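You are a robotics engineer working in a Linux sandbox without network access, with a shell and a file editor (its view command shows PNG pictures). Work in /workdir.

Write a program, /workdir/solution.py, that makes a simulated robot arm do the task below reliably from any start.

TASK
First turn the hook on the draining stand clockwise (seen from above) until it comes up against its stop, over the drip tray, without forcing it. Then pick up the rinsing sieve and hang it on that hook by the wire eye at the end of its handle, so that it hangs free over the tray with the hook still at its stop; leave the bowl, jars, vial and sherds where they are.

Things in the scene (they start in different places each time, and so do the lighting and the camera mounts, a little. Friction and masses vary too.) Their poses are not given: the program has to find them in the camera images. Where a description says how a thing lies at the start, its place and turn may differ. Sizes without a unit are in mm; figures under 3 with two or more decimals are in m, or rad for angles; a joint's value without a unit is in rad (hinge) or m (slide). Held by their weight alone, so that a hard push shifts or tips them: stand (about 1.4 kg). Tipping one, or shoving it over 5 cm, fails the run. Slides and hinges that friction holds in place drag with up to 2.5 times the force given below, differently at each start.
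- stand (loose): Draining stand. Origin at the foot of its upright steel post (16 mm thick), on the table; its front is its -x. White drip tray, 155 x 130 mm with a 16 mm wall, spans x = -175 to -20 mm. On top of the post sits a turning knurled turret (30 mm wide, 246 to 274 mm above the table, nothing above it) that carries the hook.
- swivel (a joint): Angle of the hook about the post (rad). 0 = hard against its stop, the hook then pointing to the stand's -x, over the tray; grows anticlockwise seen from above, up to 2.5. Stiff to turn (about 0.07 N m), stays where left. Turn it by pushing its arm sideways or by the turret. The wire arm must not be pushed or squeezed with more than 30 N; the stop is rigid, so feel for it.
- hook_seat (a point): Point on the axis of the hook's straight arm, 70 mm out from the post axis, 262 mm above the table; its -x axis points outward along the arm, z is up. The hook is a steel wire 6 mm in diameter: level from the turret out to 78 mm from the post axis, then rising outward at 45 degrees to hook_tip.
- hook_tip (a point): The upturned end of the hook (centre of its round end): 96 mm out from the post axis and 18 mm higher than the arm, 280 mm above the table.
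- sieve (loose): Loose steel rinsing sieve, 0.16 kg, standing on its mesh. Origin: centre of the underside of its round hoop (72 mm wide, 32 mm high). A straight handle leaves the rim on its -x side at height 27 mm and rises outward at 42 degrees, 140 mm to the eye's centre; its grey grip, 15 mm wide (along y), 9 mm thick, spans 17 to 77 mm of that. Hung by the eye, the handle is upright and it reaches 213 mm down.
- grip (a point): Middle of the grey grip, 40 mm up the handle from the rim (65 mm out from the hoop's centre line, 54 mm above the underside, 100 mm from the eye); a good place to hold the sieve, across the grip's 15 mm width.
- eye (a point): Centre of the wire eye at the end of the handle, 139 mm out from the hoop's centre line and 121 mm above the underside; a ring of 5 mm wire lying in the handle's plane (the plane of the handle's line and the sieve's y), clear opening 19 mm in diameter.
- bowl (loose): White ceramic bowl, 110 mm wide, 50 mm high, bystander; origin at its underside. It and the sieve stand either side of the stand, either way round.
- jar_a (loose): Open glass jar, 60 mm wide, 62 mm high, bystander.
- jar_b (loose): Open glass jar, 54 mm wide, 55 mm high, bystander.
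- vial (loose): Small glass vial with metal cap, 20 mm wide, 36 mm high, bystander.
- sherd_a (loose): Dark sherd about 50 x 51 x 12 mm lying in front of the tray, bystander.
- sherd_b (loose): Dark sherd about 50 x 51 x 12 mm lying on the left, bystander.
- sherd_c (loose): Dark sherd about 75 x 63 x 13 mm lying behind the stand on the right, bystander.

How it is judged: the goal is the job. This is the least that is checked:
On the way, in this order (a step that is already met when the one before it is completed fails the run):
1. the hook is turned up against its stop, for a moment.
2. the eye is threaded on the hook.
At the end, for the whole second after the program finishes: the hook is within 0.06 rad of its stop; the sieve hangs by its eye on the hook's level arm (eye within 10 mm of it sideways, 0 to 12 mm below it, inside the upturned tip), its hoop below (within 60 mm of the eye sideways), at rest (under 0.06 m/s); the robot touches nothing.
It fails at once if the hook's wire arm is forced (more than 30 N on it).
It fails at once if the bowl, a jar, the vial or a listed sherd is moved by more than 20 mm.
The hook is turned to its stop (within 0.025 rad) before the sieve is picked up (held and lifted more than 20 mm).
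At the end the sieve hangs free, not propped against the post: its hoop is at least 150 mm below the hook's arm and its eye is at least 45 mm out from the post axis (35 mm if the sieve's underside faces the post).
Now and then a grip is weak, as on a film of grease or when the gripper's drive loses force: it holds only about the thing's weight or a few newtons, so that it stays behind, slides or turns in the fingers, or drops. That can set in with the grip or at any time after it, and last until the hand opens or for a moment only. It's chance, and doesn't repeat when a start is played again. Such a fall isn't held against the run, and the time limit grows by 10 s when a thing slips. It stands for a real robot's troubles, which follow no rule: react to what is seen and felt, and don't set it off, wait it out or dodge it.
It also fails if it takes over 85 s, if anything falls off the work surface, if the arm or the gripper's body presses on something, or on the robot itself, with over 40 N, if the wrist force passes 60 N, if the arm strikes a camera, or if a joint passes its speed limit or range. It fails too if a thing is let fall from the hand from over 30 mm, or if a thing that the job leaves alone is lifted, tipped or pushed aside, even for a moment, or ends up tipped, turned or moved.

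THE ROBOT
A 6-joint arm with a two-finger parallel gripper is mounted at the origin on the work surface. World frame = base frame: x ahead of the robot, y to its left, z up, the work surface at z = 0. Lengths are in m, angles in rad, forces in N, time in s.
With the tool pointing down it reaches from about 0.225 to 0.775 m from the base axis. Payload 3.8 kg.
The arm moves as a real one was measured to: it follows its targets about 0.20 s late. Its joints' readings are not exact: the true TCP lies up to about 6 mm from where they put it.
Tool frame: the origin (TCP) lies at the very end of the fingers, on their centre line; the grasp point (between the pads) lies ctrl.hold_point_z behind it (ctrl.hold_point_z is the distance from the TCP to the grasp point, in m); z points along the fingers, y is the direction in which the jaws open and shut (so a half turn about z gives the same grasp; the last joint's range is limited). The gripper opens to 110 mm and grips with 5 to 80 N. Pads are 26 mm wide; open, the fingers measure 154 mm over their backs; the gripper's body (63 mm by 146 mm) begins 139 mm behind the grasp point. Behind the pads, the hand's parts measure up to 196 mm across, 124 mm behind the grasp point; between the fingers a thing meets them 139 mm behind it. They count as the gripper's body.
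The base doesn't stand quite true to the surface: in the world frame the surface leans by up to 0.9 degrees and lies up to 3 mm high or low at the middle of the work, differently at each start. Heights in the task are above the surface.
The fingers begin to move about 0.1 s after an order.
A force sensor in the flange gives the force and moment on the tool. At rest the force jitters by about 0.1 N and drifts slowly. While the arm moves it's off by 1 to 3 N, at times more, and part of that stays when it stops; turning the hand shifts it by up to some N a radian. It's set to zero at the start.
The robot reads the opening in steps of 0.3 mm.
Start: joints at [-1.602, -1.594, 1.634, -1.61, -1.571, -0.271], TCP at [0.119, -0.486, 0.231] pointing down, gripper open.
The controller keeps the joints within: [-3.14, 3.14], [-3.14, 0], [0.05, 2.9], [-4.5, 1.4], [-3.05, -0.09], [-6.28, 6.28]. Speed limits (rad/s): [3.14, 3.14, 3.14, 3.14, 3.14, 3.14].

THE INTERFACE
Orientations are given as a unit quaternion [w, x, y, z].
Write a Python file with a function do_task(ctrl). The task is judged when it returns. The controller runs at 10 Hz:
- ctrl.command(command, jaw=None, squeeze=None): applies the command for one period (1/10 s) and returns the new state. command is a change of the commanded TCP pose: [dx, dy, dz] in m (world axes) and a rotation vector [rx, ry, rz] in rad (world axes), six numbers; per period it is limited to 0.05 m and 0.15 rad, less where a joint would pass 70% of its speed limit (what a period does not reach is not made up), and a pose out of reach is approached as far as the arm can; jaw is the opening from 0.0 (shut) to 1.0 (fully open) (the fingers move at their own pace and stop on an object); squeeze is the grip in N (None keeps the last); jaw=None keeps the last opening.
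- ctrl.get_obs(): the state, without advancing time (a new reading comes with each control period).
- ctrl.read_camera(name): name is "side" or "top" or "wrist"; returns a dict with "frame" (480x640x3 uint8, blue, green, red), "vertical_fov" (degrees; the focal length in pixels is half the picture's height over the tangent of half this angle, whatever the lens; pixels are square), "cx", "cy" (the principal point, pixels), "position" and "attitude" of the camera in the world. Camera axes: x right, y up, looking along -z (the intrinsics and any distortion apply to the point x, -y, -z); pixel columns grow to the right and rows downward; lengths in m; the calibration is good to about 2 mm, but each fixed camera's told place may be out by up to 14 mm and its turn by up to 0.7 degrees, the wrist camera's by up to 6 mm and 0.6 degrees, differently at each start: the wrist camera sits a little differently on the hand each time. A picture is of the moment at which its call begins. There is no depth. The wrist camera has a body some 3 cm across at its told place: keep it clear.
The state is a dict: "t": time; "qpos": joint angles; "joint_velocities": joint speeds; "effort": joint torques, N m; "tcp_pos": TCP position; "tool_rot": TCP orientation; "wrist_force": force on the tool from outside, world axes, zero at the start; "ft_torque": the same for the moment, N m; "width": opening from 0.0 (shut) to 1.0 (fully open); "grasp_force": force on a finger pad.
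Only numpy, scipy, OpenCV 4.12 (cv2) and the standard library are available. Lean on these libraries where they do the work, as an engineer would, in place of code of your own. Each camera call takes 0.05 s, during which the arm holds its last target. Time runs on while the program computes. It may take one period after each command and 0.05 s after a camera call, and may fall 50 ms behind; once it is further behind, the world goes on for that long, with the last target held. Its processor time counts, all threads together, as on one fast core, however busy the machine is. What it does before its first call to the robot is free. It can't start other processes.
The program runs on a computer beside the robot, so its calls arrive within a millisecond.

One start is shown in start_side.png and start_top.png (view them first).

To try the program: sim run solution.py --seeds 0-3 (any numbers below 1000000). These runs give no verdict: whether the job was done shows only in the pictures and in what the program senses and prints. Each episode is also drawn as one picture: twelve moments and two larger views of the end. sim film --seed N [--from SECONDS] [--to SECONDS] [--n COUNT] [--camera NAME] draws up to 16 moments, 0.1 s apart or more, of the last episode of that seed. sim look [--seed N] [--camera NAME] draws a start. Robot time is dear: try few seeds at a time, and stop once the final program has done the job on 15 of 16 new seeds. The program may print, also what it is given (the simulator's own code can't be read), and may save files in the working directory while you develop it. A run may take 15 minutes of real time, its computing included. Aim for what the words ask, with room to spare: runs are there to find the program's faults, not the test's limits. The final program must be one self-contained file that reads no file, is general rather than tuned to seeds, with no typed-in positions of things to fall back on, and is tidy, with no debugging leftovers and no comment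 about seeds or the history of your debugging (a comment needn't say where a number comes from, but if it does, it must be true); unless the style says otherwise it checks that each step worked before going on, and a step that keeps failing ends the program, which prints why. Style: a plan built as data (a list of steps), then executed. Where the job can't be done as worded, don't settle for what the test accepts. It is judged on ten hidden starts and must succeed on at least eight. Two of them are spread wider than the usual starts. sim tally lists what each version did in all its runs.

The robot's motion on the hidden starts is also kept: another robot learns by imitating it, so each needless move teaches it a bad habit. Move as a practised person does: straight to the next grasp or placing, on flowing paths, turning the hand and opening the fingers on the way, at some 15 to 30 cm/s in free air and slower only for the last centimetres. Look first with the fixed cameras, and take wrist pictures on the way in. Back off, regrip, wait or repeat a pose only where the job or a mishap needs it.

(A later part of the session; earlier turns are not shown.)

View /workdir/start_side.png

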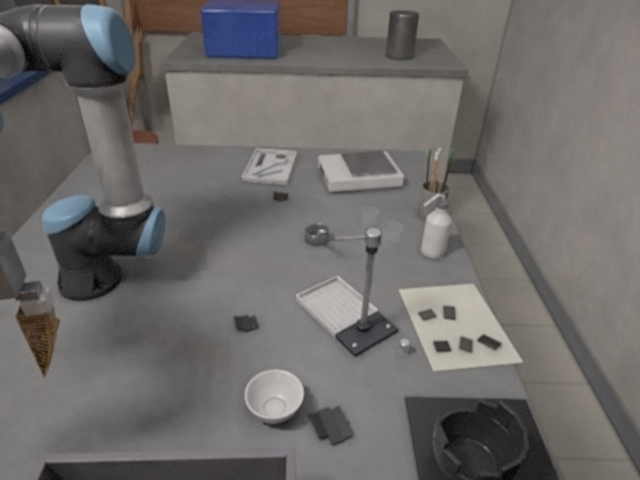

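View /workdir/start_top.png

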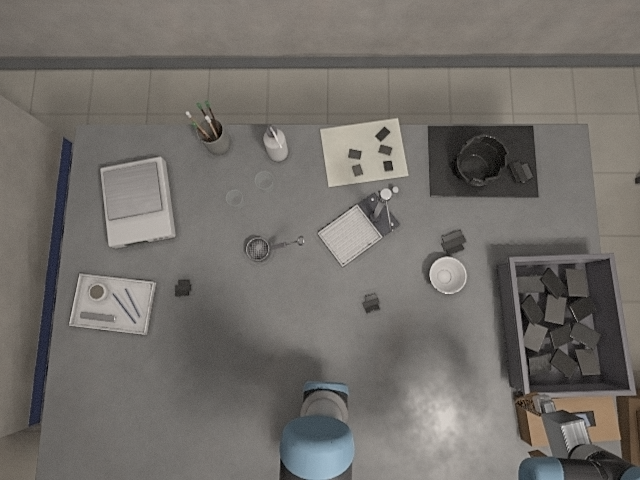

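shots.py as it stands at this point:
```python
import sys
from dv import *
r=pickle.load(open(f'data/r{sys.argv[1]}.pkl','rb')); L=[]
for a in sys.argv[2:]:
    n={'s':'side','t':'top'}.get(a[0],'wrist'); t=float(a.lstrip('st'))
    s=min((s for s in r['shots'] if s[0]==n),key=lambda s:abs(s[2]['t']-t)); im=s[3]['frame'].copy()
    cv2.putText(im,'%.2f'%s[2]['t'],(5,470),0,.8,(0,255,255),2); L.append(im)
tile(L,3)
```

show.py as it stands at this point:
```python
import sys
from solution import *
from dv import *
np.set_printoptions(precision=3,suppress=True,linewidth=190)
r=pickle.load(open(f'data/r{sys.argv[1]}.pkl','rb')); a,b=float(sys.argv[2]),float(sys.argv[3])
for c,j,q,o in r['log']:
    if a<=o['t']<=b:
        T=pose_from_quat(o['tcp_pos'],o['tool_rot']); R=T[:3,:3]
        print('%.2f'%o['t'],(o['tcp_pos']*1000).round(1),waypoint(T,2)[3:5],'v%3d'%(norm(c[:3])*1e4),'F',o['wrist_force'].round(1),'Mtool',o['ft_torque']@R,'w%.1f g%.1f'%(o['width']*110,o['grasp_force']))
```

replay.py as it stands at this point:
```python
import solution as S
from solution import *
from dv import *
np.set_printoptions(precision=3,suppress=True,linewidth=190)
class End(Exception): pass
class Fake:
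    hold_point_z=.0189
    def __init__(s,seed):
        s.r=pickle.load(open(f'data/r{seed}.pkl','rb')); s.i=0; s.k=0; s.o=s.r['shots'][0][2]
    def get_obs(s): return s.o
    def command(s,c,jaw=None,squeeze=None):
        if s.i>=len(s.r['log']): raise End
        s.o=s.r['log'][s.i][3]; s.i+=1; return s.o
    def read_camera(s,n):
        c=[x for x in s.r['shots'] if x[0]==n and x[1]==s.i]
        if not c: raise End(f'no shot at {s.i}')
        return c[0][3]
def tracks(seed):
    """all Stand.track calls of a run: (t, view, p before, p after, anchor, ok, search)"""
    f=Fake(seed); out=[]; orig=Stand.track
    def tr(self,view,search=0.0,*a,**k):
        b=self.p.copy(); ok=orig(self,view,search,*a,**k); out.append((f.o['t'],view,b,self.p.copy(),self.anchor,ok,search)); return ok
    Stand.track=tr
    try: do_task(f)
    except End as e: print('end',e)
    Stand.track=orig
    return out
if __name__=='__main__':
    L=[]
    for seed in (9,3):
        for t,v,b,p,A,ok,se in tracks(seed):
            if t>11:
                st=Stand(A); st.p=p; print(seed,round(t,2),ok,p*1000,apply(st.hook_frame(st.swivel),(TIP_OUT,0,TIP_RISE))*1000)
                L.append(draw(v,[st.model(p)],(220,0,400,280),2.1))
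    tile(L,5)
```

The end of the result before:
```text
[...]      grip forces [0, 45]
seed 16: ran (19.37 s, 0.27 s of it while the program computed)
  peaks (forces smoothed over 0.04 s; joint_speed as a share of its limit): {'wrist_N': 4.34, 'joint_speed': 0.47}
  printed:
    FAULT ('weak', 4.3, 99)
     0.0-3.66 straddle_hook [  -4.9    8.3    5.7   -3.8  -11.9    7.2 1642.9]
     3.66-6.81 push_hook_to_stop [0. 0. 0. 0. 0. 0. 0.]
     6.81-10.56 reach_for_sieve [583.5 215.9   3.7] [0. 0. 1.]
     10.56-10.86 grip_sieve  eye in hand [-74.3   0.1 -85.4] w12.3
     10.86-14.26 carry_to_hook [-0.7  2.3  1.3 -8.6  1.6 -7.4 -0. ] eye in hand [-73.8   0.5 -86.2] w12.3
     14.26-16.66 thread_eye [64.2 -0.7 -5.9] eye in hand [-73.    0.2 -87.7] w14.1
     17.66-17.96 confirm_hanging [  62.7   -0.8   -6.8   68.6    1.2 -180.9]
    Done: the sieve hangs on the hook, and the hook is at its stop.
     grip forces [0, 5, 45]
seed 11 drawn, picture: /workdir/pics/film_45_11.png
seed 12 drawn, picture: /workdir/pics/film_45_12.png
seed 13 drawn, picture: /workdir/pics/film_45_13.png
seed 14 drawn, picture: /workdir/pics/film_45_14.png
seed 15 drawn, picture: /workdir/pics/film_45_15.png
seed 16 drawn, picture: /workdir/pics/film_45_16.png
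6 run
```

```bash
cd /workdir; rm -f data/tmp*; sim film --seed 15 --from 13.5 --to 33 --n 16 --camera wrist; python3 shots.py 13 12.3 12.6 14.2 16.9 17.5 18.4 20.5 23.7 24.6; python3 show.py 13 17.6 19
```

View /workdir/m.png

```text
picture: /workdir/pics/part_0_15.png
17.69 [542.2   3.6  44.3] [2.905 0.022] v 52 F [ 1.9 -2.1  0.2] Mtool [-0.17   0.04   0.047] w49.9 g0.0
17.79 [542.2   3.3  37.1] [2.905 0.022] v 27 F [ 1.8 -3.1 -0.3] Mtool [-0.161  0.05   0.064] w49.9 g0.0
17.89 [542.3   3.1  32.2] [2.905 0.021] v  2 F [ 1.8 -2.3  0.6] Mtool [-0.144  0.006  0.048] w49.9 g0.0
17.99 [542.3   3.   29.6] [2.905 0.021] v  0 F [ 1.5 -2.6  0.4] Mtool [-0.152  0.011  0.074] w49.9 g0.0
18.09 [542.4   3.   28.6] [2.905 0.02 ] v  0 F [ 1.5 -2.4  0.8] Mtool [-0.154  0.016  0.067] w24.1 g0.0
18.19 [542.5   3.   28.2] [2.905 0.021] v  0 F [ 2.2 -2.3  1.9] Mtool [-0.32  -0.012  0.118] w12.3 g44.9
18.29 [542.5   3.   28.3] [2.905 0.021] v 34 F [ 1.6 -1.9  1. ] Mtool [-0.336  0.087  0.107] w12.3 g44.9
18.39 [542.3   3.   29.7] [2.905 0.02 ] v 69 F [ 1.5 -2.1 -0.5] Mtool [-0.224  0.014  0.069] w14.1 g4.3
18.49 [542.2   3.   34.1] [2.904 0.02 ] v130 F [ 2.5 -2.8 -1.1] Mtool [-0.237 -0.012  0.084] w14.4 g3.5
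18.64 [540.4   3.   46. ] [2.895 0.02 ] v195 F [ 3.1 -2.4 -0.5] Mtool [-0.25  -0.043  0.053] w14.1 g3.5
18.74 [537.4   3.8  57.7] [2.877 0.02 ] v218 F [ 2.1 -3.  -0.8] Mtool [-0.184 -0.012  0.058] w10.8 g3.1
18.84 [533.2   6.9  74.2] [2.839 0.02 ] v239 F [ 1.4 -3.6 -0.5] Mtool [-0.048  0.015  0.05 ] w1.2 g0.0
18.99 [528.3  15.6  97.5] [2.767 0.023] v404 F [ 0.8 -1.3  3.9] Mtool [-0.3    0.268  0.077] w0.6 g0.0
```

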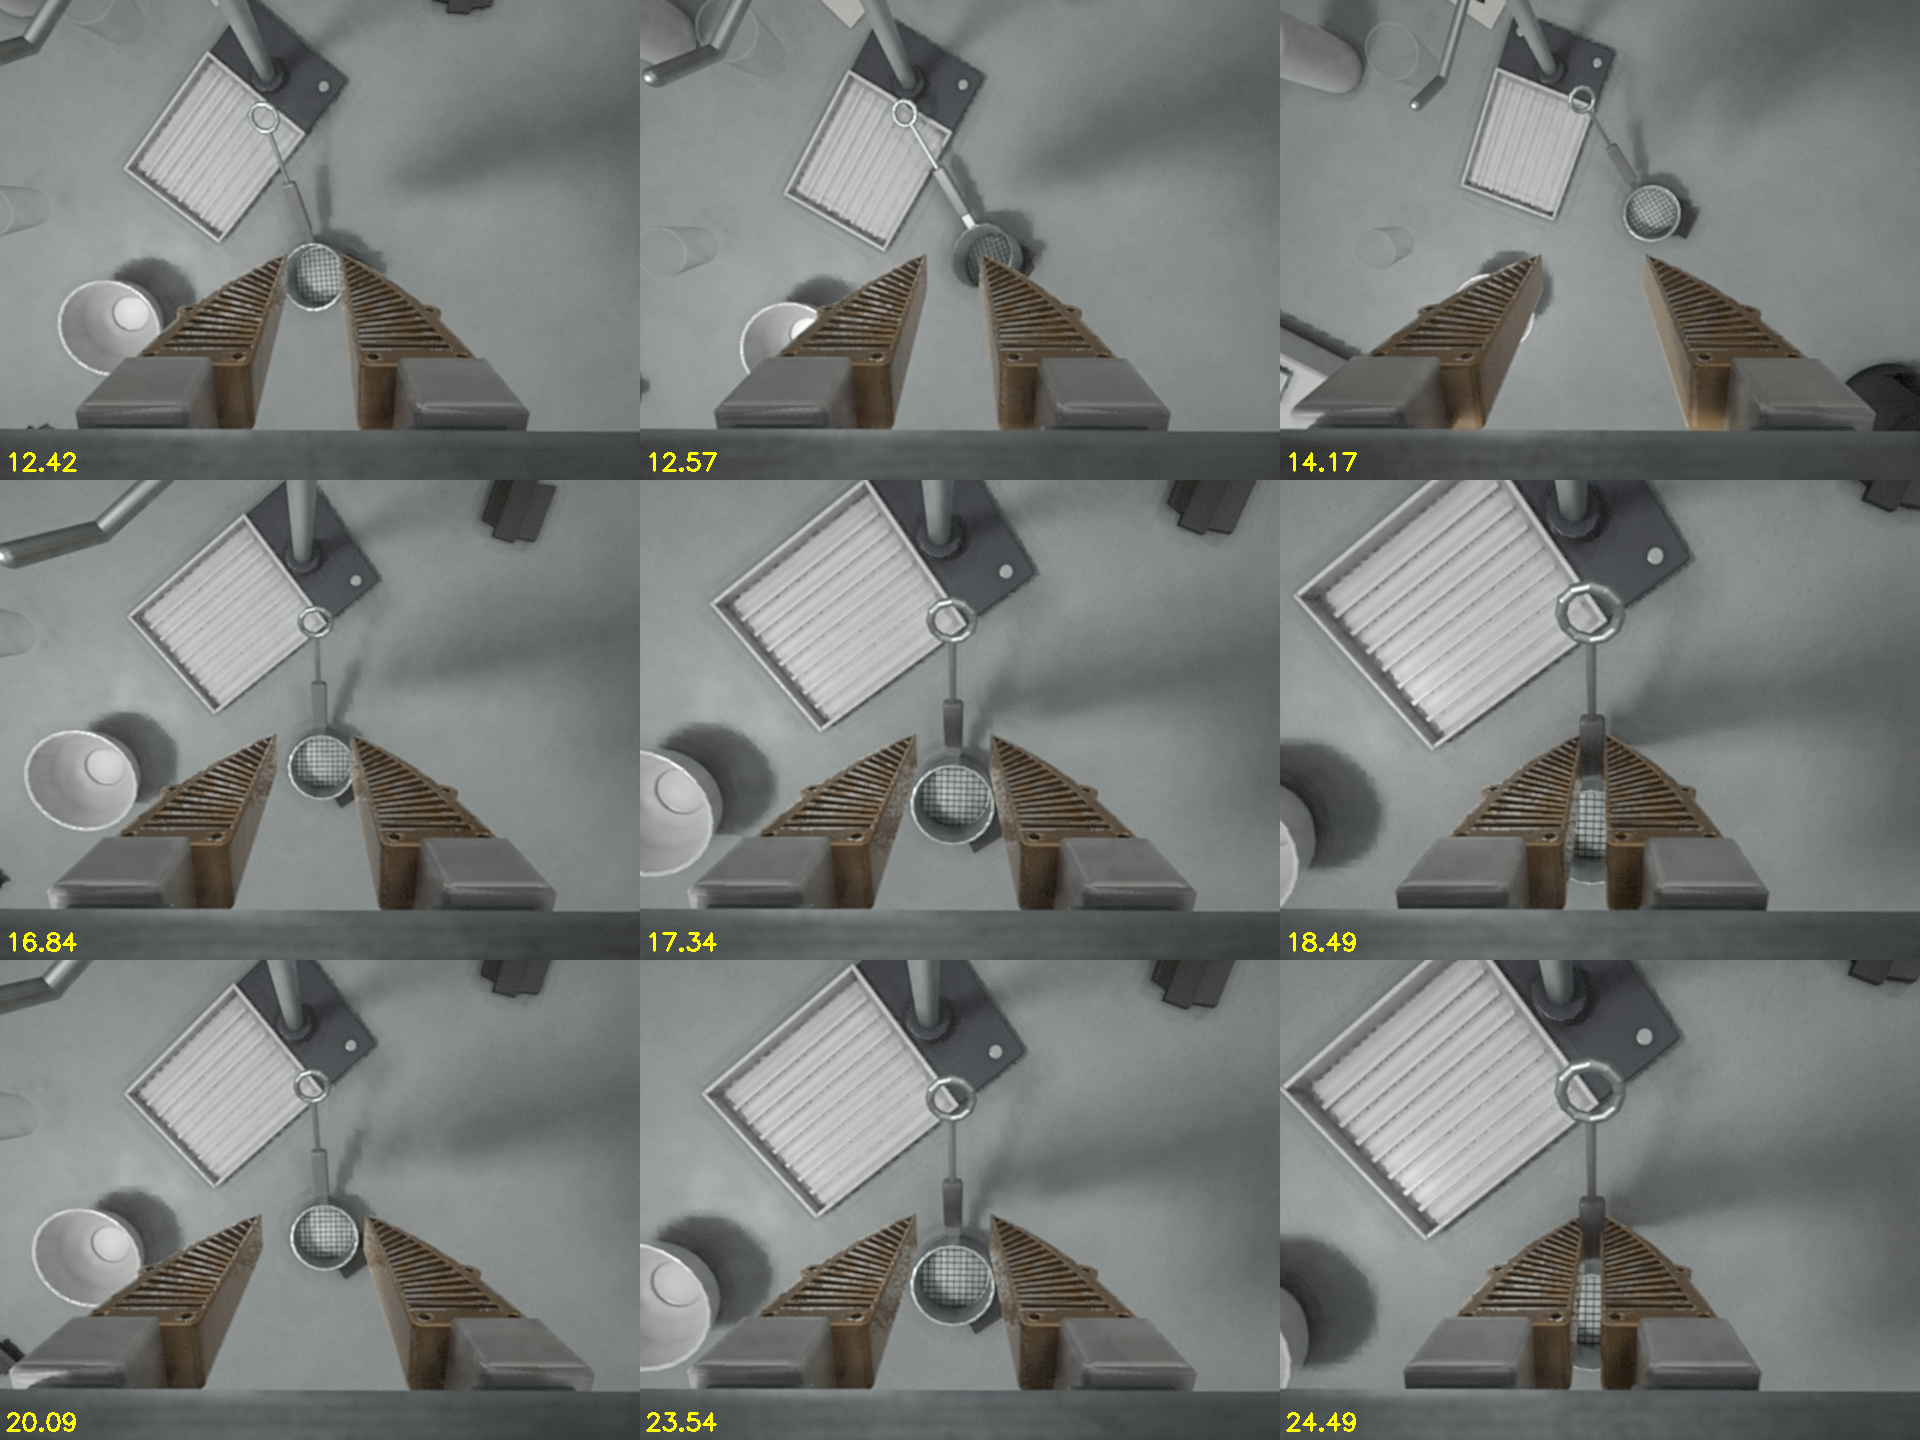

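View /workdir/pics/part_0_15.png

```bash
cd /workdir; cat > holds.py <<'E'
from replay import *
import sys,io,contextlib
def holds(seed):
    f=Fake(seed); out=[]; orig=Job.see_hold
    def sh(self):
        view,tool=orig(self)
        a=self.held
        p,m=fit(lambda q:[moved(tool@a@nudge(q,GRIP),EYE_END)],[view],np.zeros(6),[.004,.001,.004,.01,.05,.01],[3,2,2])
        out.append((f.o['t'],*apply(a,EYE)*1000,*apply(a@nudge(p,GRIP),EYE)*1000,m.mean(),self.doubts)); return view,tool
    Job.see_hold=sh
    with contextlib.redirect_stdout(io.StringIO()):
        try: do_task(f)
        except End as e: pass
    Job.see_hold=orig
    return np.array(out)
np.set_printoptions(precision=1)
for s in (13,): 
    for r in holds(s): print(r[:7],round(r[7],2),r[8])
for s in (3,5,6,7,8,9,10,12,14,16):
    h=holds(s)
    if len(h): print(s,len(h),h[:,1:4].mean(0),np.median(h[:,4:7],0),h[:,4:7].std(0),h[:,7].min().round(2),h[:,8].max())
E
python3 holds.py
```

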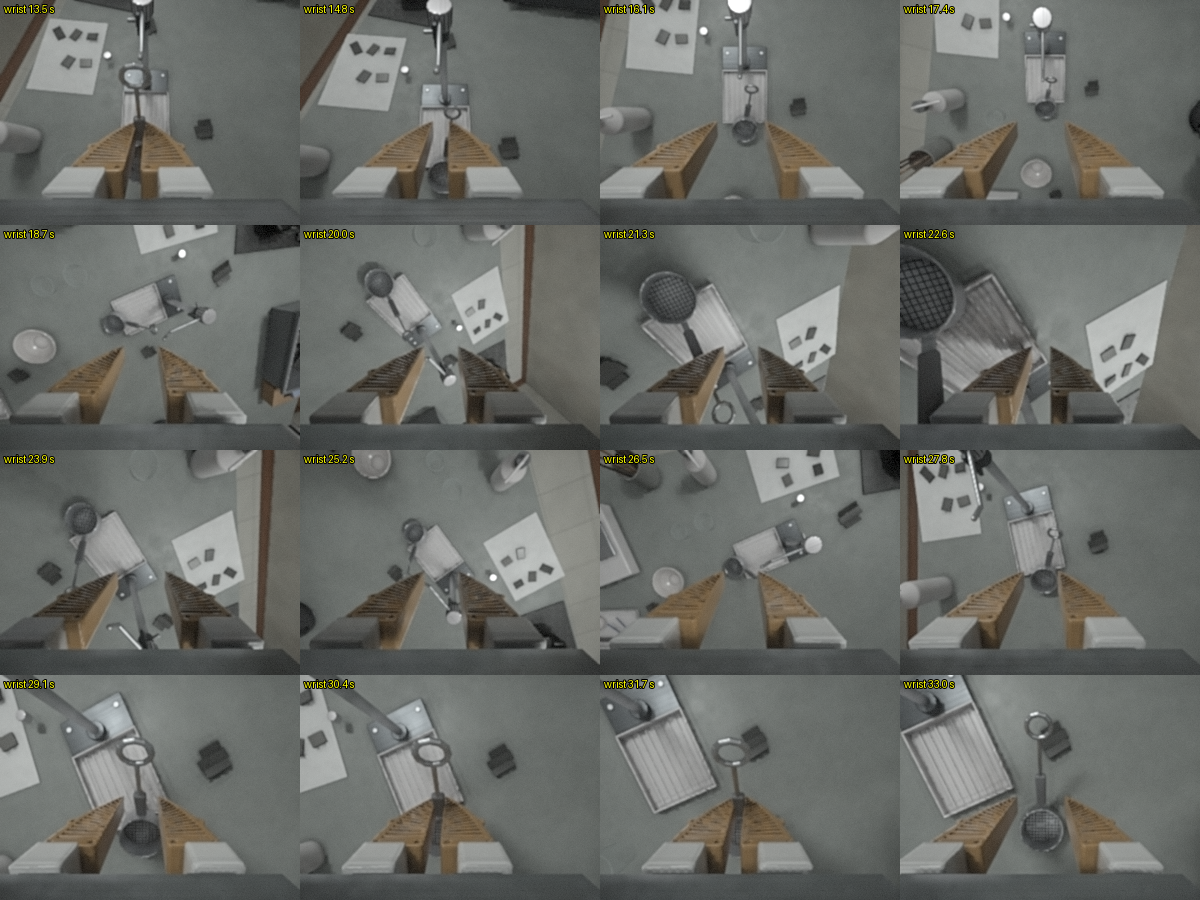

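```text
[ 10.7 -74.4  -0.1 -85.3 -74.5  -0.1 -86. ] 0.91 0.0
[ 11.  -74.5  -0.1 -85.2 -74.6  -0.2 -86.3] 0.88 0.0
[ 11.4 -74.6  -0.1 -85.1 -74.6  -0.2 -86.4] 0.9 0.0
[ 11.7 -74.7  -0.1 -85.2 -74.7  -0.2 -86.4] 0.97 0.0
[ 12.1 -74.6  -0.2 -85.2 -74.7  -0.1 -86.7] 0.94 0.0
[ 12.4 -74.6  -0.2 -85.2 -74.7  -0.4 -84.6] 0.26 1.0
[ 12.6 -74.6  -0.2 -85.2 -74.4  -0.3 -85.5] 0.13 2.0
[ 12.7 -74.6  -0.2 -85.2 -75.1   0.2 -85.4] 0.09 3.0
[ 18.5 -85.2  -0.3 -71.  -85.3  -0.3 -70.7] 0.77 0.0
[ 18.8 -93.8   0.7 -60.6 -93.9   0.8 -59.8] 0.74 0.0
[ 24.5 -85.7  -0.4 -70.3 -85.4  -0.7 -74.3] 0.85 0.0
[ 24.8 -85.6  -0.3 -70.4 -85.8  -0.3 -69.5] 0.67 0.0
[ 25.2 -84.9  -0.2 -71.4 -84.8  -0.1 -72.7] 0.85 0.0
[ 25.5 -84.9  -0.2 -71.5 -84.7  -0.2 -74.5] 0.85 0.0
[ 25.9 -85.   -0.3 -71.4 -84.8  -0.2 -74.5] 0.91 0.0
[ 26.  -85.   -0.3 -71.4 -84.5  -0.5 -75.7] 0.85 0.0
[ 26.3 -84.8  -0.3 -71.7 -84.5  -0.5 -74.8] 0.83 0.0
[ 26.5 -85.3   0.  -71.  -85.3  -0.1 -73.7] 0.81 0.0
[ 26.8 -85.4   0.  -71.  -85.1  -0.2 -74.5] 0.65 0.0
[ 27.  -85.8  -0.1 -70.4 -85.7  -0.1 -71.8] 0.75 0.0
[ 27.3 -85.9  -0.1 -70.3 -85.7  -0.1 -71.7] 0.73 0.0
[ 27.4 -85.8  -0.2 -70.5 -85.8  -0.3 -70.4] 0.59 0.0
[ 27.8 -85.8  -0.2 -70.5 -85.4  -0.3 -74. ] 0.71 0.0
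[ 28.1 -84.8  -0.7 -77.7 -84.8  -0.8 -79.4] 0.85 0.0
[ 28.5 -84.9  -0.8 -77.7 -84.8  -0.8 -80.1] 0.85 0.0
[ 28.8 -85.   -0.8 -77.6 -85.1  -0.8 -78.7] 0.84 0.0
3 17 [-74.   -0.1 -85.4] [-74.   -0.1 -84.8] [0.1 0.1 0.6] 0.79 0.0
5 18 [-74.4  -0.2 -85.3] [-74.4  -0.2 -85.3] [0.1 0.  0.3] 0.81 0.0
6 8 [-74.    0.5 -86.2] [-74.    0.5 -87.9] [0.1 0.1 0.6] 0.83 0.0
7 9 [-74.3   0.7 -85.8] [-74.4   0.5 -89.3] [0.  0.  0.2] 0.87 0.0
8 17 [-74.    0.6 -86.3] [-74.2   0.5 -89.1] [0.1 0.1 0.5] 0.82 0.0
9 9 [-74.3  -0.1 -85.5] [-74.3  -0.1 -86.2] [0.  0.  0.6] 0.79 0.0
10 19 [-74.5   0.9 -85.7] [-74.5   0.8 -86.7] [0.1 0.  0.3] 0.78 0.0
12 21 [-74.3   0.4 -85.7] [-74.4   0.3 -89.1] [0.1 0.1 1.9] 0.02 3.0
14 13 [-74.1   0.1 -86.1] [-74.3   0.1 -87.8] [0.2 0.  0.4] 0.88 0.0
16 16 [-73.6   0.4 -86.5] [-73.9   0.4 -86.9] [0.6 0.1 0.7] 0.74 0.0
```

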